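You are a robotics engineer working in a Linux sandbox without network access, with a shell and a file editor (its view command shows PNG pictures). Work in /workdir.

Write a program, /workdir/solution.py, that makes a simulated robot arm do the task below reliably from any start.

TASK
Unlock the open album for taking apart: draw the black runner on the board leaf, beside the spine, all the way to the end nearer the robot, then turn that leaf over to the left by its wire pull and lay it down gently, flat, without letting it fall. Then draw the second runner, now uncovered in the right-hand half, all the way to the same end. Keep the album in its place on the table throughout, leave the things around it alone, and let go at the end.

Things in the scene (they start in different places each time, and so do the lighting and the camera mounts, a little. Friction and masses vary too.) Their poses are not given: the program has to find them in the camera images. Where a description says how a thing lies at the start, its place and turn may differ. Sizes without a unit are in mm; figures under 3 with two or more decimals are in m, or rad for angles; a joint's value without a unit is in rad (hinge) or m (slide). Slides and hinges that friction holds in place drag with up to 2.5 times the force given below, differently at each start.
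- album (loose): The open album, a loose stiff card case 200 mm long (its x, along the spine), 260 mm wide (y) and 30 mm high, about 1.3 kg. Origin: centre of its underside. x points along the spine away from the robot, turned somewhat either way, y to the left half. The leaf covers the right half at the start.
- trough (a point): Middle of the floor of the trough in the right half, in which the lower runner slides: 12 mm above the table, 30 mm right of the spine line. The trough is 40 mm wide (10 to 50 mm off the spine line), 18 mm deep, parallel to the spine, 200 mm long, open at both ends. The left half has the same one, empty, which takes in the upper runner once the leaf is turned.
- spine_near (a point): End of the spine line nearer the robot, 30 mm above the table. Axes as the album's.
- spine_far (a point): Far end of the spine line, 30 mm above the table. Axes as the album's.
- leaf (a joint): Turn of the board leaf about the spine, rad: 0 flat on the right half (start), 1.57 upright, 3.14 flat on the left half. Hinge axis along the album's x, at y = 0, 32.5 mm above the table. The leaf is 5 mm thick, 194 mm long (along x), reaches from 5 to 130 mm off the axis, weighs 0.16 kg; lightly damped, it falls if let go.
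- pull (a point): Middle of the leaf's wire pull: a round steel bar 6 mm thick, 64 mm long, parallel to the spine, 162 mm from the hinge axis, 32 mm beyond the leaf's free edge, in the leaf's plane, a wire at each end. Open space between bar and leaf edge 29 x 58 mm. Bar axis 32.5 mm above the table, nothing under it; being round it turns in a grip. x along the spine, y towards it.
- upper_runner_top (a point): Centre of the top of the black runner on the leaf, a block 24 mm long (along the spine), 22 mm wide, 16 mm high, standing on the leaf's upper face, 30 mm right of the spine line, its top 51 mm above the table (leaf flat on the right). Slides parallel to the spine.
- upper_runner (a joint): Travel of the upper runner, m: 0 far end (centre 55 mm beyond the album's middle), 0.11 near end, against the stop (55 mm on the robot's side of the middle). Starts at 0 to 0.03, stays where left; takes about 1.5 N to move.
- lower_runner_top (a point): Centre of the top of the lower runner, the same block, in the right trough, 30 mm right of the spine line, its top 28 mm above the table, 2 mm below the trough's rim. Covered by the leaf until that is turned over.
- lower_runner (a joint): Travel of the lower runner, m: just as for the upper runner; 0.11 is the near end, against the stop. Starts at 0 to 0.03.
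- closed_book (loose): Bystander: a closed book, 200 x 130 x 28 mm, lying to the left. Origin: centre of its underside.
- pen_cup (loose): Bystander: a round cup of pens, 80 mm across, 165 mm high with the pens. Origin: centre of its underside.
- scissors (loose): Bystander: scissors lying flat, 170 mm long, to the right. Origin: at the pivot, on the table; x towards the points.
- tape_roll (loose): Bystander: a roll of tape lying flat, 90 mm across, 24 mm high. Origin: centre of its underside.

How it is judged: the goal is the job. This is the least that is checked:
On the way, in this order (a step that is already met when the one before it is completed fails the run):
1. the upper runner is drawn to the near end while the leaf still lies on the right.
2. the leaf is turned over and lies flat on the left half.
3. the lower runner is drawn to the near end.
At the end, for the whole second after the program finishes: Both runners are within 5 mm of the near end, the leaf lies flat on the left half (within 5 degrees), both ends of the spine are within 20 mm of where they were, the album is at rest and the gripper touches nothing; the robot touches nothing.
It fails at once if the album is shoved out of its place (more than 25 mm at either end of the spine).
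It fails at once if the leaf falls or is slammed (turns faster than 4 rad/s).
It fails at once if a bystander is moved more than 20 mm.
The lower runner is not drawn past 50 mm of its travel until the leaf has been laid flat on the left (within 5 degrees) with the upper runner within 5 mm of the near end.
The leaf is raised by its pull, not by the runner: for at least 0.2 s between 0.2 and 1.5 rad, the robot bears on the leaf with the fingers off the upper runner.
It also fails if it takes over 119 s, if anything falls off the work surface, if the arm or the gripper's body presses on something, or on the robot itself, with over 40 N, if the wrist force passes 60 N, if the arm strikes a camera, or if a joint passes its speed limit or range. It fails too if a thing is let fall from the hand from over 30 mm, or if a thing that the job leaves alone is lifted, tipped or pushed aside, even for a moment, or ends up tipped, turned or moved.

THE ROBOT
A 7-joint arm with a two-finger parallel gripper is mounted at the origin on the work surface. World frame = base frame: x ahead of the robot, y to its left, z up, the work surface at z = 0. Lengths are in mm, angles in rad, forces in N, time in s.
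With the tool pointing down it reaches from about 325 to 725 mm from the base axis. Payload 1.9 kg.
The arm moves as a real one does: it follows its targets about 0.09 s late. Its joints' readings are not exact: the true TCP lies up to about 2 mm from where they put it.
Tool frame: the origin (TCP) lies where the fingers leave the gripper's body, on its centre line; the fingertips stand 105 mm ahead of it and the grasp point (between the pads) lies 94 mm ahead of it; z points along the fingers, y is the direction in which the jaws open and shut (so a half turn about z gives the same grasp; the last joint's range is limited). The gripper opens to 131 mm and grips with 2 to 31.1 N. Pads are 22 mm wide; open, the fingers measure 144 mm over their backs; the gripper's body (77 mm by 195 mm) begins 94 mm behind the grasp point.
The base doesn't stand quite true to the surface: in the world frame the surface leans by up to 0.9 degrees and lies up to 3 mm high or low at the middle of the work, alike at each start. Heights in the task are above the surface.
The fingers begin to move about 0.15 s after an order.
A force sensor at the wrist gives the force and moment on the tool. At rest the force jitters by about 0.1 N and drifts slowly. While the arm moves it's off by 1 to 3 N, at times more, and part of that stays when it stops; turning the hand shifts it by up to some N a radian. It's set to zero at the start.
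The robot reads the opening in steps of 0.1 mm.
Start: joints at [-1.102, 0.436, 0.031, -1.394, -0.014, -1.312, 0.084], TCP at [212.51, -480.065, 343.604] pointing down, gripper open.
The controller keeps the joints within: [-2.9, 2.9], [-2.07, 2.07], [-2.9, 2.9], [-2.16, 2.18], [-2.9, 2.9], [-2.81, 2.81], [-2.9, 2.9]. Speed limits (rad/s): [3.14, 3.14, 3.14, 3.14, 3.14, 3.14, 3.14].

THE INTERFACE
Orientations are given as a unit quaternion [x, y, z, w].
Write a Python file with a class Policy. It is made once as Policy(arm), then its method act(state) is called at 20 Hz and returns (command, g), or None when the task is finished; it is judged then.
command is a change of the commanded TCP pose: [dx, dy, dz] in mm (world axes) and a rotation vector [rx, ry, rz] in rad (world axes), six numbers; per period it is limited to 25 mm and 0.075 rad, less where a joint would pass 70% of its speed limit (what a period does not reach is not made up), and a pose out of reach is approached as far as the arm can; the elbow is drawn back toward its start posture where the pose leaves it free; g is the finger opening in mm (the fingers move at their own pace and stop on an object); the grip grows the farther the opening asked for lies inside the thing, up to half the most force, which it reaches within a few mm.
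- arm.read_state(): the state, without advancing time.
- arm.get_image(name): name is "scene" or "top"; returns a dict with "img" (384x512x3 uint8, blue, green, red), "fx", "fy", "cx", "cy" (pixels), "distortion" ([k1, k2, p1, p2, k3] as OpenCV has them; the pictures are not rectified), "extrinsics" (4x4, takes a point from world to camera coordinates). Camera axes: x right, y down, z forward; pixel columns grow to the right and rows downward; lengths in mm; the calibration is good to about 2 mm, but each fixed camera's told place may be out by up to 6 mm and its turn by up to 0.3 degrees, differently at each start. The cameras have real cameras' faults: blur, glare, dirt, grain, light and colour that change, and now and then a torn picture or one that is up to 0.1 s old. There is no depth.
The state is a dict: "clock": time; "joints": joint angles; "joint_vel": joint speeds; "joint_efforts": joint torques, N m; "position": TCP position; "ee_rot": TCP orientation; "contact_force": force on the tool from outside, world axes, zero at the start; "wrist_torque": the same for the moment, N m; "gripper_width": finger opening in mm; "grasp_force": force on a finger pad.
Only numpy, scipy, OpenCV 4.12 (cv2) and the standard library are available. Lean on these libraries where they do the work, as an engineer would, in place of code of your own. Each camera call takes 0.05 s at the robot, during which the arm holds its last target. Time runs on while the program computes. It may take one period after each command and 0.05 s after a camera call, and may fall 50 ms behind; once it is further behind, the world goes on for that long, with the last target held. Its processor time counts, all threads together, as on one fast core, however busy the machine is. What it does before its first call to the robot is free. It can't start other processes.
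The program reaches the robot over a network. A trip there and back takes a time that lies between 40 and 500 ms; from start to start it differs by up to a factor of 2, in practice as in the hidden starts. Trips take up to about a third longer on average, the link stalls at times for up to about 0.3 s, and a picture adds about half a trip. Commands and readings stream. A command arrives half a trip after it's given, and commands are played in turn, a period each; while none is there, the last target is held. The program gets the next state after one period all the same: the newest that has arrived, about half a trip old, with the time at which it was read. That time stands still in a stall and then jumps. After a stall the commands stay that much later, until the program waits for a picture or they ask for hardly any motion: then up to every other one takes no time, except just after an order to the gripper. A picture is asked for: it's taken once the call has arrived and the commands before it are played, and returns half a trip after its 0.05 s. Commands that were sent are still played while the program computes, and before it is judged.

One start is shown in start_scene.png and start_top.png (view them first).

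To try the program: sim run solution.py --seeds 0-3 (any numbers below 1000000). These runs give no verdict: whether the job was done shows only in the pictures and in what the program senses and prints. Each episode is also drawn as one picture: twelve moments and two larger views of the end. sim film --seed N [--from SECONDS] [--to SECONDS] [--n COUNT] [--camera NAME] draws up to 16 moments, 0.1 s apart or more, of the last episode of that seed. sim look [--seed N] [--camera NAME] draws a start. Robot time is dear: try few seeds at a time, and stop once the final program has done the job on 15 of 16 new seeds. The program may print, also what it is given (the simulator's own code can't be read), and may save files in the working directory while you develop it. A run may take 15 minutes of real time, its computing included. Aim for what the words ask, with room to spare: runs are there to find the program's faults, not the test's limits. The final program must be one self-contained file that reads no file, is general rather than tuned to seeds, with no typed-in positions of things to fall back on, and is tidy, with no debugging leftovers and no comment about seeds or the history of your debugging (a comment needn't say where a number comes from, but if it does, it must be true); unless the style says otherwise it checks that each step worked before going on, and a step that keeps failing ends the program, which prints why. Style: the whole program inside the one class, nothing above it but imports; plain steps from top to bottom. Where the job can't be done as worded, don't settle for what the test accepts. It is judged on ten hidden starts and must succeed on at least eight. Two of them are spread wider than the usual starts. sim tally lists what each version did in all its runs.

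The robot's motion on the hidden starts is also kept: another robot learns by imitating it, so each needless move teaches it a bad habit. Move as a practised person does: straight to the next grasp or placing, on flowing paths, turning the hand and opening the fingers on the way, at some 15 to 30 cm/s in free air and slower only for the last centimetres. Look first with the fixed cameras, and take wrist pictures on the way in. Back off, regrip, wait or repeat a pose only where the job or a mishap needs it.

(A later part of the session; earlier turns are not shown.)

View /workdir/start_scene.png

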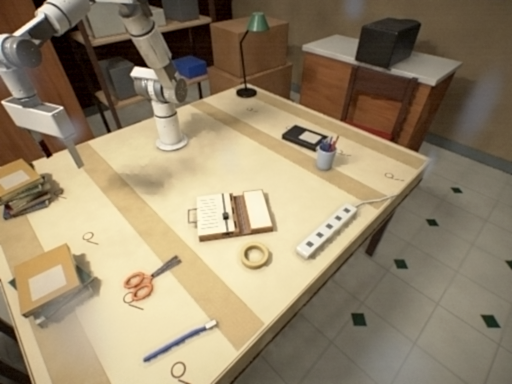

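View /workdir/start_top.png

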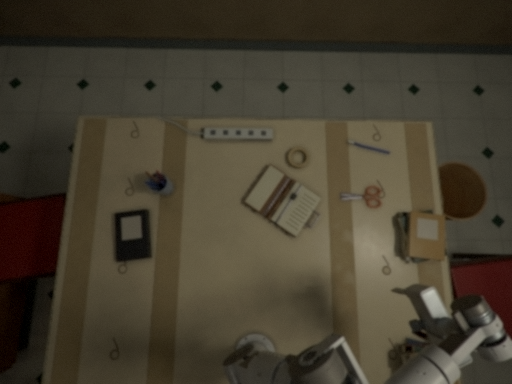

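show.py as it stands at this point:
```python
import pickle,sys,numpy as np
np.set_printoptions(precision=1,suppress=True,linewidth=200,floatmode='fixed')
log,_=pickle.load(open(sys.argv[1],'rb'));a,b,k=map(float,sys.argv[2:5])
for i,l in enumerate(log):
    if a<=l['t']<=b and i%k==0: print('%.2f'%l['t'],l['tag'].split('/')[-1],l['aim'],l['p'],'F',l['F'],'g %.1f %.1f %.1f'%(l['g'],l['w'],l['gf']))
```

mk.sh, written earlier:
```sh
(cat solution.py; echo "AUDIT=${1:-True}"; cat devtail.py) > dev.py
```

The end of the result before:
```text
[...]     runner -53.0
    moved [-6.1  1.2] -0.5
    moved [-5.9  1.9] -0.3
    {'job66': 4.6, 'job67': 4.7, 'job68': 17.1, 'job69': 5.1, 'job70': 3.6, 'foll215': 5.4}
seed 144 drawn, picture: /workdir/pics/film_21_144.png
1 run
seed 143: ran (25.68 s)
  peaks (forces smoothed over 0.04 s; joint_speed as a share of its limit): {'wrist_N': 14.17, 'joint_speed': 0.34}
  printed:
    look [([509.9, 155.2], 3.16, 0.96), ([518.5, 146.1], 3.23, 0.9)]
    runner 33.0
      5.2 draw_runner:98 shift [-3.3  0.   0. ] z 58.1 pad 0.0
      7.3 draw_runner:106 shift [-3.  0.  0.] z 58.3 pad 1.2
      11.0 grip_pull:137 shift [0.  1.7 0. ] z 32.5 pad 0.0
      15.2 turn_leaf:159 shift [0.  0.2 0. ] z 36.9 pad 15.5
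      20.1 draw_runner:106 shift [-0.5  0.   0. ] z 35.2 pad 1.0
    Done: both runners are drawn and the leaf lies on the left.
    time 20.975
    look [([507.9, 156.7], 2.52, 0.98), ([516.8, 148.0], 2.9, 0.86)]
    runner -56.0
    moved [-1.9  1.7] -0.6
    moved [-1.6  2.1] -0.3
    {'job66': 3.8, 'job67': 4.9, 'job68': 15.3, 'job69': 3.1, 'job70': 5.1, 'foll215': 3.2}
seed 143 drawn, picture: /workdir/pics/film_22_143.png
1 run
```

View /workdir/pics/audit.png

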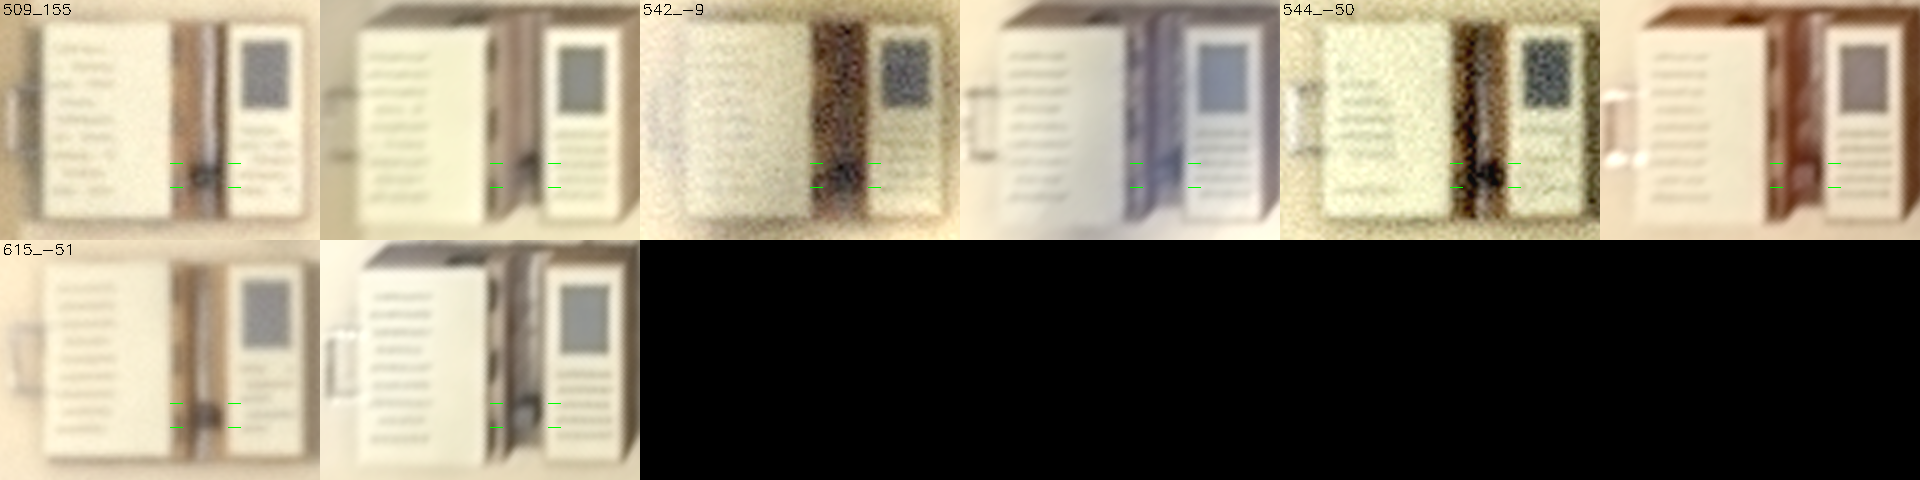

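```bash
cd /workdir; sh mk.sh; (cat dev.py; cat <<'E'
B2=Policy
class Policy(B2):
    n=0
    def find_runner(s,*a,**k):
        s.n+=1;return super().find_runner(*a,**k)-(24 if s.n==1 else 0)
    def grip_pull(s):
        s.shift_album((0,ERR,0));yield from super().grip_pull()
E
) > inj.py; echo "ERR=13" >> inj.py; sim run inj.py --seeds 130; sed -i 's/^ERR=13/ERR=-14/; s/24 if/-16 if/' inj.py; sim run inj.py --seeds 133
```

```text
seed 130: ran (33.18 s, 0.1 s of it while the program computed)
  peaks (forces smoothed over 0.04 s; joint_speed as a share of its limit): {'wrist_N': 32.15, 'joint_speed': 0.28}
  printed:
    look [([615.8, -51.1], -1.86, 0.93), ([610.7, -55.2], -2.17, 0.99)]
    runner 33.0
    look [([615.9, -51.5], -1.92, 0.96), ([610.6, -55.2], -2.11, 0.97)]
    runner 35.0
      10.1 draw_runner:98 shift [3.3 0.  0. ] z 58.2 pad 0.0
      12.3 draw_runner:106 shift [-3.1  0.   0. ] z 58.3 pad 1.2
      12.3 grip_pull:414 shift [ 0 13  0] z 58.3 pad 1.2
      17.5 grip_pull:137 shift [  0.  -13.4   0. ] z 32.8 pad 1.0
      22.7 turn_leaf:159 shift [ 0.  -0.7  0. ] z 30.2 pad 15.5
      27.7 draw_runner:106 shift [-2.1  0.   0. ] z 35.2 pad 0.9
    Done: both runners are drawn and the leaf lies on the left.
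    time 28.625
    look [([611.7, -50.3], -2.68, 0.89), ([606.2, -53.9], -2.3, 0.84)]
    runner -56.0
    moved [-4.1  0.8] -0.8
    moved [-4.5  1.1] -0.1
    {'job66': 18.6, 'job67': 33.7, 'job68': 13.3, 'job69': 4.9, 'job70': 6.1, 'foll215': 3.9}
seed 130 drawn, picture: /workdir/pics/film_23_130.png
1 run
seed 133: ran (34.47 s, 0.07 s of it while the program computed)
  peaks (forces smoothed over 0.04 s; joint_speed as a share of its limit): {'wrist_N': 28.12, 'joint_speed': 0.28}
  printed:
    look [([544.8, -50.4], 8.54, 0.87), ([548.6, -51.5], 8.57, 0.97)]
    runner 37.0
      8.9 draw_runner:106 shift [-8.3  0.   0. ] z 58.0 pad 1.3
      8.9 grip_pull:414 shift [  0 -14   0] z 58.1 pad 1.3
      19.7 grip_pull:137 shift [ 0.  14.7  0. ] z 32.3 pad 1.0
      24.5 turn_leaf:159 shift [ 0.  -0.1  0. ] z 32.8 pad 15.5
      29.3 draw_runner:106 shift [-1.2  0.   0. ] z 35.2 pad 1.5
    Done: both runners are drawn and the leaf lies on the left.
    time 30.225
    look [([541.5, -51.1], 8.0, 0.92), ([545.4, -51.8], 8.35, 0.89)]
    runner -54.0
    moved [-3.4 -0.2] -0.5
    moved [-3.2  0.2] -0.2
    {'job66': 4.1, 'job67': 30.2, 'job68': 12.6, 'job69': 4.1, 'job70': 4.9, 'foll215': 3.1}
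seed 133 drawn, picture: /workdir/pics/film_24_133.png
1 run
```

```bash
cd /workdir; sed -n 1,190p solution.py; sim run solution.py --seeds 2000-2007
```

```text
import cv2
import numpy as np
from scipy.interpolate import BPoly, interp1d
from scipy.optimize import least_squares
from scipy.spatial.transform import Rotation, Slerp


class Policy:
    """Draws the upper runner, turns the leaf over by its pull, draws the lower runner.

    The cameras place the album to within some millimetres; touch does the rest.
    Each step is a generator of commands. Positions are those of the grasp point,
    in mm in the album's frame, unless they are said to be in the world frame.
    """

    # The robot and its table
    PERIOD = 0.05
    START_TCP = (212.51, -480.065, 343.604)  # the commanded pose that the first command changes
    GRASP = (0.0, 0.0, 90.0)                 # grasp point in the tool frame: deep, as the bar rolls in the grip
    TIP = 15.0                               # fingertips beyond the grasp point
    TABLE = (0.0097, 0.0036, -4.3)           # world z = a x + b y + c, measured by touch

    # The album's build
    RUNNER_Y = -30.0
    RUNNER_END = 55.0                        # a runner's centre travels from +55 to -55
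    UPPER_TOP, LOWER_TOP = 51.0, 28.0
    HINGE_Z = 32.5
    PULL_RADIUS = 162.0
    BAR = 6.0

    # The hand's part
    HOOK = 21.0                              # from a runner's centre to the fingers bearing on it
    BITE = 8.0                               # fingertips below a runner's top
    HOOK_OPENING, PULL_OPENING, RELEASE_OPENING = 4.0, 26.0, 20.0
    LEAN = np.radians(30)                    # keeps the gripper's body off things left of the album
    FREE, TURN, DRAW, NEAR, CREEP = 280.0, 150.0, 100.0, 30.0, 8.0  # mm/s
    ACCEL = 500.0                            # mm/s^2

    def __init__(self, arm):
        self.arm = arm
        self.state = None
        self.readings = []                   # (grasp point, wrist force, pad force), in the world frame
        self.steps = self.job()

    def act(self, state):
        if self.state is None or state["clock"] > self.state["clock"]:
            point = state["position"] + Rotation.from_quat(state["ee_rot"]).apply(self.GRASP)
            self.readings.append((point, state["contact_force"], state["grasp_force"]))
        self.state = state
        try:
            return next(self.steps, None)
        except RuntimeError as reason:
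            print("Stopped:", reason)
            return None

    # ------------------------------------------------------------------ the steps

    def job(self):
        views = self.look(turned=False)
        self.place_album(views)
        self.first_place = self.origin
        self.aim_turn = Rotation.from_quat(self.state["ee_rot"] * np.array([1, 1, 0, 0]))
        self.aim = self.START_TCP + self.aim_turn.apply(self.GRASP)
        self.opening, self.speed = self.HOOK_OPENING, 0.0

        yield from self.draw_runner(self.UPPER_TOP, self.find_runner(views, self.UPPER_TOP, nearest=20))
        yield from self.grip_pull()
        yield from self.turn_leaf()
        yield from self.draw_runner(self.LOWER_TOP, None)
        yield from self.follow(self.curve(*self.way_out(), self.target() + (15, 0, 85)), self.FREE)
        print("Done: both runners are drawn and the leaf lies on the left.")

    def draw_runner(self, top, runner):
        """Hook the shut fingers behind a runner and draw it against its stop.

        runner is its x as seen, or None to sweep the whole travel, up to where the last stop was felt.
        """
        name = "upper" if top == self.UPPER_TOP else "lower"
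        y, z = self.RUNNER_Y, top - self.BITE + self.TIP
        stop = self.HOOK - self.RUNNER_END

        def at_stop():
            x, _, height = self.points()[0]
            drag = np.percentile(self.pads(30), 70)
            return x < stop + doubt + 1 and height < z + 3 and self.pads()[0] > drag + 0.35

        for spare in (0, 6, 12):
            behind = self.HOOK + spare + (self.RUNNER_END + 8 if runner is None else runner + 13)
            yield from self.reach_down((behind, y, z), self.BITE + 3, self.HOOK_OPENING)

            # Where the runner is met tells where its stop is.
            doubt = 5
            if runner is not None:
                met = yield from self.follow(self.curve((self.HOOK + runner - 28, y, z)), self.NEAR, run_on=True,
                                             until=lambda: self.pads()[0] > 0.35)
                error = self.points()[0, 0] - self.HOOK - runner
                if met and abs(error) < 11:
                    self.shift_album((error, 0, 0))
                else:
                    doubt = 11

            yield from self.follow(self.curve((stop - doubt - 6, y, z)), self.DRAW, slow=(2 * doubt + 6, self.CREEP),
                                   until=lambda: at_stop() or self.blocked())
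            yield from self.hold(0.5, until=lambda: at_stop() or self.blocked())
            if at_stop():
                self.shift_album((self.points()[0, 0] - 2 - stop, 0, 0))  # the album gives a little
                yield self.command(self.target() + (6, 0, 0))             # ease off the stop
                return

            # No stop was felt: move out of the cameras' way and see where the runner is.
            yield from self.follow(self.curve(*self.way_out(), (-100, -250, 230)), self.FREE)
            views = self.look(turned=name == "lower")
            self.place_album(views)
            if np.linalg.norm(self.origin - self.first_place) > 20:
                raise RuntimeError("the album has moved out of its place")
            runner = self.find_runner(views[:1], top, nearest=-60)
            if runner < 3 - self.RUNNER_END:
                return
        raise RuntimeError(f"the {name} runner does not come to the near end")

    def grip_pull(self):
        """Straddle the bar and shut slowly, moving over to it as soon as one finger touches."""
        for aside in (0, -7, 7):
            place = np.array([0, aside - self.PULL_RADIUS, self.HINGE_Z])
            yield from self.reach_down(place, self.TIP + 4, self.PULL_OPENING)
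            centred = False
            for _ in range(70):
                width, grip = self.state["gripper_width"], self.state["grasp_force"]
                if grip > 10 or self.rise()[2] > 6:
                    break
                if not centred and grip > 0.25 and abs(self.rise()[1]) > 0.6:
                    place[1] = self.points()[0, 1] + np.sign(self.rise()[1]) * max(width - self.BAR, 0) / 2
                    centred = True
                self.opening = max(self.opening - (1.6 if centred else 0.9), 0.0)
                yield self.command(self.target() + np.clip(place - self.target(), -1.6, 1.6))
            if self.holds_bar():
                self.shift_album((0, self.points()[0, 1] + self.PULL_RADIUS, 0))
                return
            yield from self.release(self.PULL_OPENING)
        raise RuntimeError("the fingers do not get hold of the pull")

    def turn_leaf(self):
        """Carry the bar round the hinge, letting it turn in the grip, until the leaf is felt to lie."""
        angles = np.linspace(0, np.pi + 11 / self.PULL_RADIUS, 600)
        arc = np.c_[0 * angles, 1 - np.cos(angles), np.sin(angles)] * self.PULL_RADIUS + self.target()

        def lies():
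            _, y, height = self.points()[0] - (0, 0, self.HINGE_Z)
            return y > 0 and height < 12 and self.rise()[2] > max(3, height)

        yield from self.follow(arc, self.TURN, slow=(16, self.CREEP), lean=self.LEAN, turning=(0.3, 0.95),
                               until=lambda: lies() or not self.holds_bar()
                               or np.linalg.norm(self.forces()) > 30)
        if not self.holds_bar():
            raise RuntimeError("the pull slipped out of the fingers")
        if not (yield from self.hold(0.7, until=lies)):
            raise RuntimeError("the leaf does not come to lie flat on the left half")
        _, y, height = self.points()[0] - (0, 0, self.HINGE_Z)
        self.shift_album((0, y + height * np.tan(self.LEAN) - self.PULL_RADIUS, 0))
        yield from self.release(self.RELEASE_OPENING)

    def release(self, opening):
        """Ease off whatever the hand presses on, and open the fingers."""
        self.opening = opening
        yield self.command(self.points()[0])
        if not (yield from self.hold(2.0, until=lambda: self.state["gripper_width"] > self.BAR + 3)):
            raise RuntimeError("the fingers do not open")

    # ------------------------------------------------------------------ moving

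    def reach_down(self, place, slow_part, opening):
        """Swing over to a place and come down on it upright, unless the fingers land on something."""
        above = np.add(place, (0, 0, 70))
        path = self.curve(*self.way_out(), above + (0, 0, 20), above, above - (0, 0, 30), place)
        begun = self.state["clock"]
        yield from self.follow(path, self.FREE, slow=(slow_part, self.NEAR), opening=opening,
                               until=lambda: self.state["clock"] > begun + 1 and self.blocked())

    def way_out(self):
        """Control points that lift the fingers out along their own line; none for a raised hand."""
        here = self.target()
        back = (self.axes.inv() * self.aim_turn).apply((0, 0, -1))
        return [here + 30 * back, here + 70 * back] if here[2] < 100 else []

    def curve(self, *controls):
        """Bezier curve from the present target to the last control point."""
        return BPoly(np.array([self.target(), *controls], float)[:, None], [0, 1])(np.linspace(0, 1, 400))

    def follow(self, path, speed, slow=None, run_on=False, lean=0.0, turning=(0.1, 0.8), opening=None, until=None):
        """Run along a path, turning the hand to its lean; True if until() cut the move short.
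seed 2000: ran (22.23 s, 0.07 s of it while the program computed)
  peaks (forces smoothed over 0.04 s; joint_speed as a share of its limit): {'wrist_N': 17.33, 'joint_speed': 0.32}
  printed:
    Done: both runners are drawn and the leaf lies on the left.
seed 2001: ran (23.99 s)
  peaks (forces smoothed over 0.04 s; joint_speed as a share of its limit): {'wrist_N': 17.1, 'joint_speed': 0.29}
  printed:
    Done: both runners are drawn and the leaf lies on the left.
seed 2002: ran (22.11 s, 0.07 s of it while the program computed)
  peaks (forces smoothed over 0.04 s; joint_speed as a share of its limit): {'wrist_N': 16.96, 'joint_speed': 0.35}
  printed:
    Done: both runners are drawn and the leaf lies on the left.
seed 2003: ran (23.23 s, 0.06 s of it while the program computed)
  peaks (forces smoothed over 0.04 s; joint_speed as a share of its limit): {'wrist_N': 12.74, 'joint_speed': 0.29}
  printed:
    Done: both runners are drawn and the leaf lies on the left.
seed 2004: ran (23.64 s)
  peaks (forces smoothed over 0.04 s; joint_speed as a share of its limit): {'wrist_N': 12.84, 'joint_speed': 0.27}
  printed:
    Done: both runners are drawn and the leaf lies on the left.
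seed 2005: ran (23.82 s, 0.06 s of it while the program computed)
  peaks (forces smoothed over 0.04 s; joint_speed as a share of its limit): {'wrist_N': 14.0, 'joint_speed': 0.25}
  printed:
    Done: both runners are drawn and the leaf lies on the left.
seed 2006: ran (23.45 s, 0.05 s of it while the program computed)
  peaks (forces smoothed over 0.04 s; joint_speed as a share of its limit): {'wrist_N': 11.82, 'joint_speed': 0.3}
  printed:
    Done: both runners are drawn and the leaf lies on the left.
seed 2007: ran (22.91 s, 0.07 s of it while the program computed)
  peaks (forces smoothed over 0.04 s; joint_speed as a share of its limit): {'wrist_N': 15.62, 'joint_speed': 0.28}
  printed:
    Done: both runners are drawn and the leaf lies on the left.
seed 2000 drawn, picture: /workdir/pics/film_32_2000.png
seed 2001 drawn, picture: /workdir/pics/film_32_2001.png
seed 2002 drawn, picture: /workdir/pics/film_32_2002.png
seed 2003 drawn, picture: /workdir/pics/film_32_2003.png
seed 2004 drawn, picture: /workdir/pics/film_32_2004.png
seed 2005 drawn, picture: /workdir/pics/film_32_2005.png
seed 2006 drawn, picture: /workdir/pics/film_32_2006.png
seed 2007 drawn, picture: /workdir/pics/film_32_2007.png
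8 run
```

```bash
cd /workdir; sim run solution.py --seeds 2008-2015 | grep -v drawn; sim film --seed 2000 --from 0 --to 22.2 --n 2 --camera scene; sim film --seed 2001 --from 10.5 --to 19.5 --n 16 --camera scene; python3 - <<'E'
import cv2,glob,numpy as np
T=[]
for s in range(2000,2016):
    im=cv2.imread(glob.glob(f'pics/film_*_{s}.png')[0]);a=cv2.resize(im[:225,:300],(600,450),interpolation=cv2.INTER_CUBIC);b=im[675:,600:]
    d=np.clip(cv2.absdiff(cv2.GaussianBlur(a,(0,0),1),cv2.GaussianBlur(b,(0,0),1.2)).astype(int)*4,0,255).astype(np.uint8)
    t=np.hstack([cv2.resize(b[170:290,210:370],None,fx=2.5,fy=2.5,interpolation=cv2.INTER_CUBIC),d[90:390,130:440]]);cv2.putText(t,str(s),(2,14),0,.5,(0,0,255));T.append(t)
T+=[T[0]*0]*2
cv2.imwrite('pics/end.png',np.vstack([np.hstack(T[i:i+3]) for i in range(0,18,3)]))
E
sim tally
```

View /workdir/pics/end.png

```text
seed 2008: ran (23.52 s, 0.05 s of it while the program computed)
  peaks (forces smoothed over 0.04 s; joint_speed as a share of its limit): {'wrist_N': 14.21, 'joint_speed': 0.38}
  printed:
seed 2009: ran (23.72 s)
  peaks (forces smoothed over 0.04 s; joint_speed as a share of its limit): {'wrist_N': 12.34, 'joint_speed': 0.27}
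  printed:
seed 2010: ran (22.11 s)
  peaks (forces smoothed over 0.04 s; joint_speed as a share of its limit): {'wrist_N': 15.92, 'joint_speed': 0.33}
  printed:
seed 2011: ran (22.07 s, 0.05 s of it while the program computed)
  peaks (forces smoothed over 0.04 s; joint_speed as a share of its limit): {'wrist_N': 14.22, 'joint_speed': 0.31}
  printed:
seed 2012: ran (22.75 s, 0.05 s of it while the program computed)
  peaks (forces smoothed over 0.04 s; joint_speed as a share of its limit): {'wrist_N': 10.62, 'joint_speed': 0.3}
  printed:
seed 2013: ran (22.84 s, 0.05 s of it while the program computed)
  peaks (forces smoothed over 0.04 s; joint_speed as a share of its limit): {'wrist_N': 10.52, 'joint_speed': 0.28}
  printed:
seed 2014: ran (22.88 s, 0.05 s of it while the program computed)
  peaks (forces smoothed over 0.04 s; joint_speed as a share of its limit): {'wrist_N': 10.54, 'joint_speed': 0.29}
  printed:
seed 2015: ran (22.57 s)
  peaks (forces smoothed over 0.04 s; joint_speed as a share of its limit): {'wrist_N': 12.14, 'joint_speed': 0.26}
  printed:
8 run
picture: /workdir/pics/part_2_2000.png
picture: /workdir/pics/part_3_2001.png
version 1, cap.py: 6 runs, on seeds 0-5; peak wrist force 0 N, highest fall 0 mm, largest shift of a thing to be left alone 0 mm
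version 2, exp.py: 1 runs, on seeds 1; peak wrist force 31 N, highest fall 0 mm, largest shift of a thing to be left alone 16 mm
version 3, exp2.py: 2 runs, on seeds 2-3; peak wrist force 13 N, highest fall 0 mm, largest shift of a thing to be left alone 5 mm
version 4, exp3.py: 1 runs, on seeds 2; peak wrist force 2 N, highest fall 0 mm, largest shift of a thing to be left alone 0 mm
version 5, dev.py: 2 runs, on seeds 0-1; peak wrist force 40 N, highest fall 0 mm, largest shift of a thing to be left alone 283 mm
version 6, dev.py: 2 runs, on seeds 0-1; peak wrist force 13 N, highest fall 0 mm, largest shift of a thing to be left alone 7 mm
version 7, dev.py: 4 runs, on seeds 114,123,131,142; peak wrist force 12 N, highest fall 0 mm, largest shift of a thing to be left alone 8 mm
version 8, dev.py: 4 runs, on seeds 130,133,143-144; peak wrist force 15 N, highest fall 0 mm, largest shift of a thing to be left alone 6 mm
version 9, inj.py: 1 runs, on seeds 130; peak wrist force 32 N, highest fall 0 mm, largest shift of a thing to be left alone 4 mm
version 10, inj.py: 1 runs, on seeds 133; peak wrist force 28 N, highest fall 0 mm, largest shift of a thing to be left alone 3 mm
version 11, solution.py as it stands: 16 runs, on seeds 2000-2015; peak wrist force 17 N, highest fall 0 mm, largest shift of a thing to be left alone 12 mm
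```

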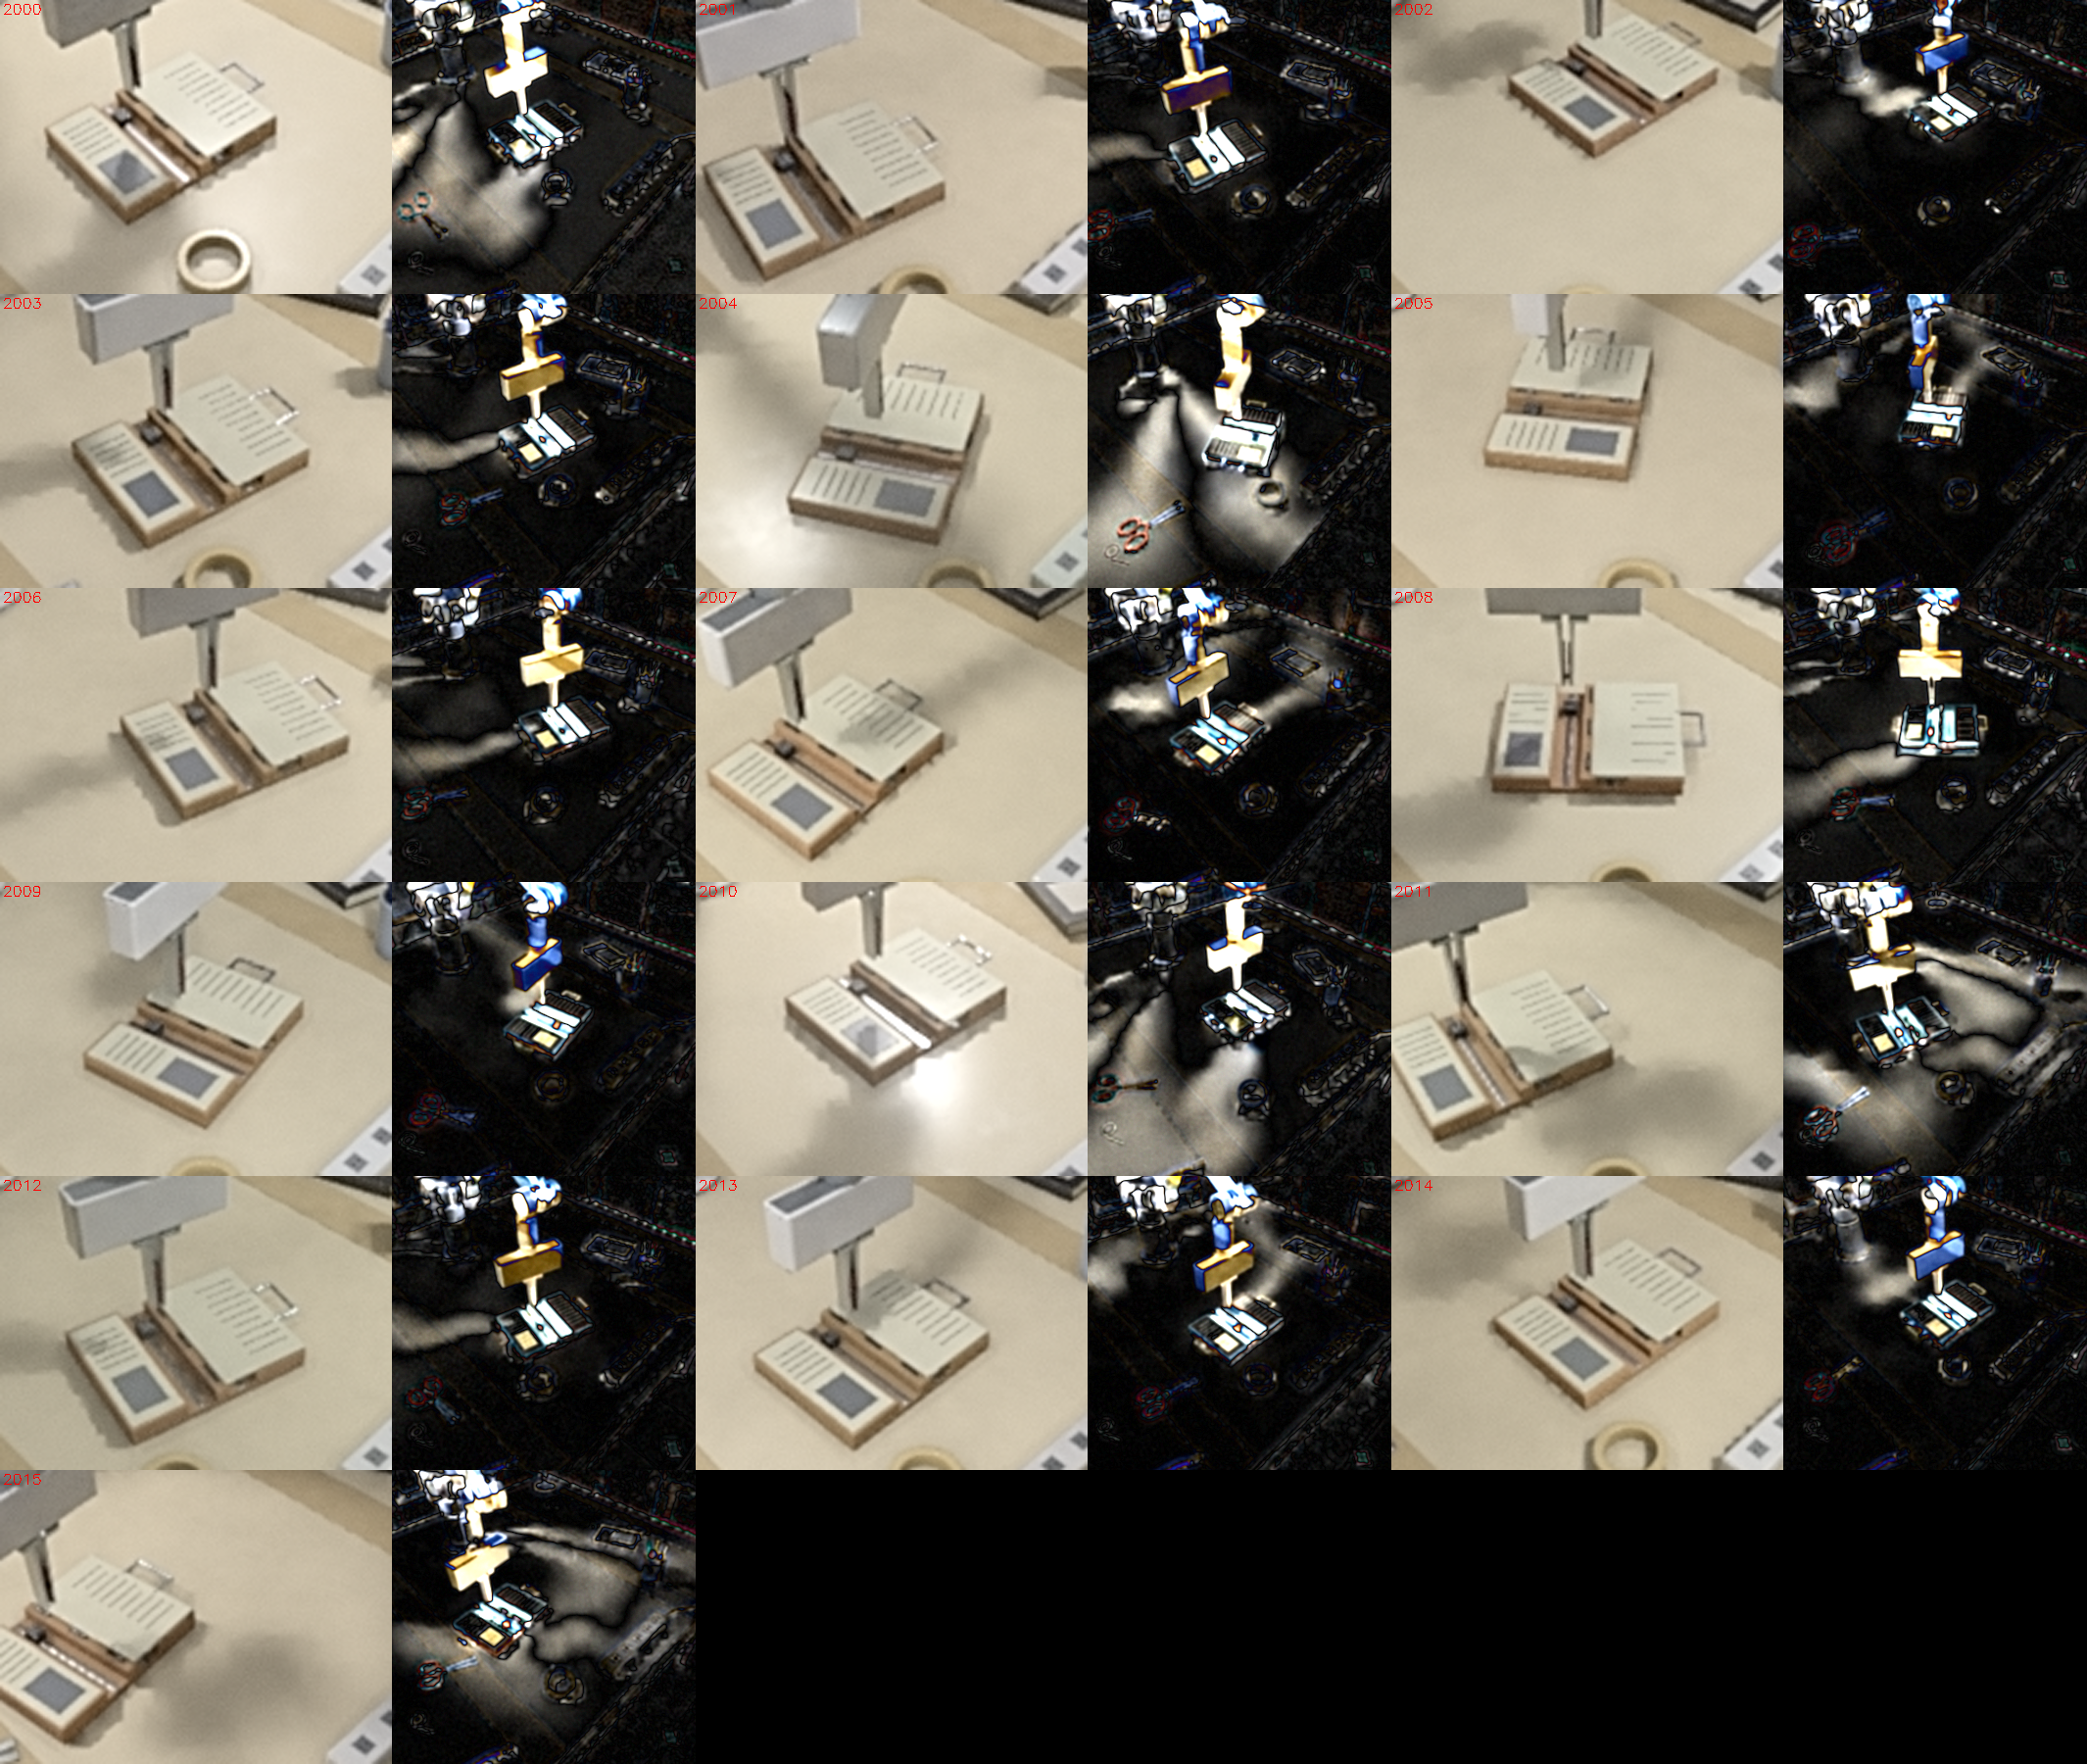

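```bash
cd /workdir; cat > mv.py <<'E'
import subprocess,cv2,glob,pickle,numpy as np
from solution import Policy
p=Policy(None);c=pickle.load(open('data/s5.pkl','rb'))['ims']['scene'][0]
for s in range(2000,2016):
    im=cv2.imread(glob.glob(f'pics/film_*_{s}.png')[0]);P=[]
    for k,a in enumerate((im[:225,:300],im[675:,600:])):
        a=cv2.resize(a,(512,384),interpolation=cv2.INTER_CUBIC);v=dict(c,grey=a@np.float32([.3,.7,0])+5)
        r=p.search_album(v,0)[1] if k==0 else P[0]+(0,0,np.pi)
        q,f=p.fit_pages(v,p.fit_pages(v,r)[0]);P.append(q-(0,0,np.pi*k))
    (o,R),(o2,_)=p.frame(P[0]),p.frame(P[1]);print(s,R.inv().apply(o2-o)[:2].round(1),np.degrees(P[1][2]-P[0][2]).round(1),round(f,2))
E
python3 mv.py
```

View /workdir/pics/part_3_2001.png

```text
2000 [-5.1  1.8] -0.8 0.5
2001 [-5.   0.1] -0.6 0.72
2002 [-1.6  1.3] 0.1 0.48
2003 [-4.  1.] 0.1 0.74
2004 [-6.6  0.8] -0.8 0.54
2005 [-0.6  1.5] 0.3 0.59
2006 [-4.5  1.2] 0.0 0.61
2007 [-2.3  1.4] 0.5 0.64
2008 [-13.4   7.7] -2.2 0.39
2009 [-2.7  3.7] 0.0 0.45
2010 [-1.2  3.8] -0.1 0.54
2011 [-5.4  1.2] 0.1 0.59
2012 [-3.7  0.5] -0.1 0.8
2013 [-5.   2.7] 0.4 0.45
2014 [-7.4  1.1] 0.2 0.65
2015 [-2.6  1.4] -0.3 0.75
```

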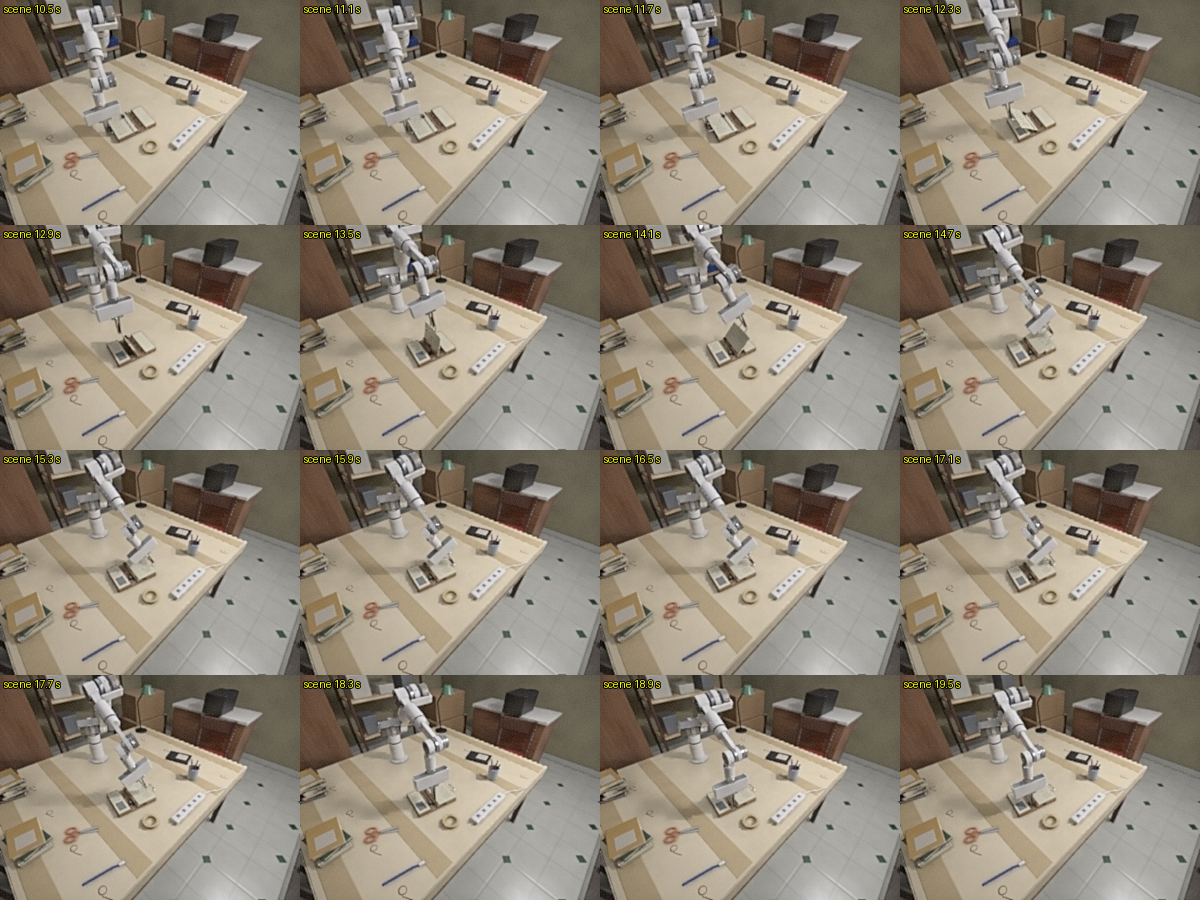

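```bash
cd /workdir; sh mk.sh; rm data/run_*; sim run dev.py --seeds 2008; python3 show.py data/run_* 5.8 8.2 2; echo; python3 show.py data/run_* 19.6 22.6 2
```

```text
seed 2008: ran (26.28 s)
  peaks (forces smoothed over 0.04 s; joint_speed as a share of its limit): {'wrist_N': 13.59, 'joint_speed': 0.38}
  printed:
    look [([580.2, -11.2], -43.2, 1.0), ([587.8, -9.6], -43.37, 0.81)]
    runner 50.0
      4.8 draw_runner:98 shift [-4.3  0.   0. ] z 58.2 pad 0.0
      6.9 draw_runner:106 shift [-2.1  0.   0. ] z 58.2 pad 1.5
      10.8 grip_pull:137 shift [0.  1.8 0. ] z 32.5 pad 0.0
      15.3 turn_leaf:159 shift [0.  3.3 0. ] z 36.8 pad 15.6
      20.9 draw_runner:106 shift [-5.1  0.   0. ] z 35.1 pad 0.9
    Done: both runners are drawn and the leaf lies on the left.
    time 21.7667
    look [([575.7, 0.2], -44.39, 0.91), ([584.0, 0.4], -44.06, 0.78)]
    runner -51.0
    moved [-11.    5.2] -1.2
    moved [-9.6  4.7] -0.7
    {'job66': 4.2, 'job67': 3.7, 'job68': 14.7, 'job69': 3.5, 'job70': 4.5, 'foll215': 2.8}
seed 2008 drawn, picture: /workdir/pics/film_41_2008.png
1 run
5.82 draw102 [-32.7 -30.0  58.0] [-15.2 -30.4  58.1] F [ 2.0  0.2 -3.5] g 4.0 4.0 1.5
5.92 draw102 [-33.8 -30.0  58.0] [-23.5 -30.4  58.3] F [ 2.2 -0.3 -2.0] g 4.0 4.0 1.5
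6.02 draw102 [-34.6 -30.0  58.0] [-29.1 -30.4  58.3] F [ 2.7 -0.1 -2.4] g 4.0 4.0 1.5
6.12 draw102 [-35.4 -30.0  58.0] [-32.4 -30.4  58.2] F [ 2.2 -0.8 -2.1] g 4.0 4.0 1.4
6.22 draw102 [-36.2 -30.0  58.0] [-33.4 -30.4  58.2] F [ 2.4 -0.9 -1.5] g 4.0 4.0 1.4
6.32 draw102 [-37.0 -30.0  58.0] [-34.0 -30.4  58.2] F [ 2.5 -0.8 -1.3] g 4.0 4.0 1.4
6.42 draw102 [-37.8 -30.0  58.0] [-34.9 -30.4  58.2] F [ 2.5 -1.2 -1.1] g 4.0 4.0 1.4
6.52 draw102 [-38.5 -30.0  58.0] [-35.7 -30.4  58.2] F [ 2.7 -1.3 -0.9] g 4.0 4.0 1.7
6.62 draw102 [-39.3 -30.0  58.0] [-35.9 -30.3  58.2] F [ 3.2 -0.9 -1.8] g 4.0 4.0 1.8
6.72 draw102 [-40.1 -30.0  58.0] [-37.3 -29.6  58.2] F [ 3.2 -0.3 -1.1] g 4.0 4.0 1.7
6.82 draw102 [-40.9 -30.0  58.0] [-38.1 -29.3  58.2] F [ 3.4 -0.5 -1.4] g 4.0 4.0 1.9
6.92 grip125 [-34.9 -30.0  58.6] [-38.9 -29.1  58.2] F [ 3.4  0.2 -1.4] g 4.0 4.0 1.9
6.99 grip125 [-34.9 -30.1  63.4] [-39.6 -29.0  58.2] F [ 3.2  0.5 -1.4] g 4.0 4.0 1.9
6.99 grip125 [-34.7 -31.1  72.9] [-39.6 -29.0  58.2] F [ 3.2  0.5 -1.4] g 4.0 4.0 1.9
7.22 grip125 [-33.5 -36.7  85.9] [-38.2 -29.6  57.7] F [-0.4  1.1 -0.6] g 4.0 4.0 0.0
7.32 grip125 [-30.5 -50.7  98.5] [-37.2 -29.3  58.0] F [-0.6  0.8  0.1] g 26.0 4.0 0.0
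7.42 grip125 [-25.8 -72.3 107.0] [-37.0 -29.6  58.4] F [-0.1  0.7  0.0] g 26.0 4.0 0.0
7.52 grip125 [-20.8 -95.3 110.1] [-36.6 -30.5  63.5] F [-0.9  1.0 -0.2] g 26.0 4.0 0.0
7.62 grip125 [ -16.3 -116.1  108.8] [-35.7 -31.4  74.4] F [-1.5  1.2 -0.0] g 26.0 4.0 0.0
7.72 grip125 [ -12.5 -134.0  104.0] [-33.6 -37.4  88.3] F [-0.5  2.3  1.7] g 26.0 4.0 0.0
7.82 grip125 [  -9.5 -147.9   95.5] [-29.2 -52.5 101.2] F [-0.2  0.6 -0.4] g 26.0 8.7 0.0
7.92 grip125 [  -7.6 -156.3   84.3] [-23.9 -75.3 109.3] F [0.4 0.7 0.3] g 26.0 22.9 0.0
8.02 grip125 [  -6.8 -160.0   73.1] [-18.7 -98.8 112.1] F [-0.4 -1.1 -0.5] g 26.0 25.6 0.0
8.12 grip125 [  -6.6 -161.3   63.8] [ -14.4 -119.4  110.4] F [-1.1  1.6  1.9] g 26.0 25.9 0.0

19.62 draw102 [-38.2 -24.9  35.0] [-31.7 -24.1  35.5] F [ 1.4  1.7 -0.8] g 4.0 4.0 1.0
19.72 draw102 [-39.0 -24.9  35.0] [-34.7 -24.1  35.4] F [ 1.4  1.8 -0.3] g 4.0 4.0 0.9
19.82 draw102 [-39.8 -24.9  35.0] [-35.4 -24.2  35.4] F [ 1.8  2.6 -0.6] g 4.0 4.0 0.9
19.92 draw102 [-40.6 -24.9  35.0] [-36.1 -24.4  35.4] F [1.5 2.7 0.2] g 4.0 4.0 0.9
20.02 draw102 [-41.4 -24.9  35.0] [-37.0 -24.6  35.4] F [1.8 1.9 0.6] g 4.0 4.0 0.9
20.12 draw102 [-42.2 -24.9  35.0] [-37.9 -24.8  35.3] F [1.8 2.3 0.9] g 4.0 4.0 0.9
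20.22 draw102 [-43.0 -24.9  35.0] [-38.8 -24.8  35.3] F [1.5 2.0 1.2] g 4.0 4.0 0.9
20.32 draw102 [-43.8 -24.9  35.0] [-39.7 -25.0  35.2] F [1.4 2.0 1.0] g 4.0 4.0 0.9
20.42 draw102 [-44.6 -24.9  35.0] [-40.5 -25.0  35.1] F [1.5 1.9 1.3] g 4.0 4.0 0.9
20.52 draw102 [-45.4 -24.9  35.0] [-41.3 -25.0  35.1] F [1.4 1.6 1.5] g 4.0 4.0 0.9
20.62 draw102 [-46.2 -24.9  35.0] [-42.2 -25.0  35.1] F [1.1 1.7 1.6] g 4.0 4.0 0.9
20.72 draw102 [-47.0 -24.9  35.0] [-43.0 -25.0  35.1] F [1.6 1.7 1.6] g 4.0 4.0 0.9
20.82 draw102 [-47.8 -24.9  35.0] [-43.5 -25.0  35.1] F [2.1 2.0 1.1] g 4.0 4.0 1.2
20.92 foll215 [-41.8 -24.9  35.6] [-43.6 -25.0  35.1] F [3.2 1.8 0.4] g 4.0 4.0 1.8
21.02 foll215 [-41.8 -24.9  40.5] [-43.7 -25.1  35.2] F [ 3.9  2.0 -0.8] g 4.0 4.0 2.2
21.12 foll215 [-41.7 -24.9  50.2] [-45.3 -25.4  35.1] F [3.4 1.6 0.3] g 4.0 4.0 2.1
21.22 foll215 [-41.3 -24.9  64.8] [-46.3 -25.4  35.1] F [4.0 1.3 0.4] g 4.0 4.0 2.2
21.32 foll215 [-39.8 -24.9  83.9] [-47.0 -25.4  35.1] F [ 1.4  1.0 -0.5] g 4.0 4.0 1.0
21.42 foll215 [-36.6 -24.9 100.7] [-45.8 -26.9  34.7] F [-0.9  0.2 -0.8] g 4.0 4.0 0.0
21.52 foll215 [-32.3 -24.9 112.1] [-45.1 -25.9  40.1] F [-1.1  1.4 -0.6] g 4.0 4.0 0.0
21.62 foll215 [-28.4 -24.9 118.2] [-43.8 -25.4  51.4] F [-0.9  0.9  0.3] g 4.0 4.0 0.0
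21.72 foll215 [-26.8 -24.9 120.0] [-42.8 -25.0  67.3] F [-2.2  0.7  0.6] g 4.0 4.0 0.0
21.82 foll215 [-26.8 -24.9 122.5] [-40.5 -24.9  86.7] F [-0.8 -0.2  0.1] g 4.0 4.0 0.0
21.92 foll215 [-26.7 -25.4 129.8] [-36.6 -24.5 103.5] F [-0.2 -1.0  0.0] g 4.0 4.0 0.0
22.02 foll215 [-26.2 -27.5 141.8] [-32.3 -24.6 114.1] F [-1.1  0.0  0.4] g 4.0 4.0 0.0
22.12 foll215 [-25.1 -33.3 157.8] [-28.3 -24.9 119.0] F [0.2 0.5 0.9] g 4.0 4.0 0.0
22.22 foll215 [-22.8 -45.2 176.1] [-27.2 -25.3 120.3] F [-0.4  0.3  0.3] g 4.0 4.0 0.0
22.32 foll215 [-18.9 -64.6 194.3] [-28.0 -25.5 122.3] F [-1.4 -0.2 -0.1] g 4.0 4.0 0.0
22.42 foll215 [-14.0 -89.5 209.6] [-27.5 -25.9 130.7] F [ 0.4  0.2 -0.1] g 4.0 4.0 0.0
22.52 foll215 [  -8.8 -116.3  221.2] [-26.7 -28.2 144.0] F [-1.0  0.3 -0.5] g 4.0 4.0 0.0
```

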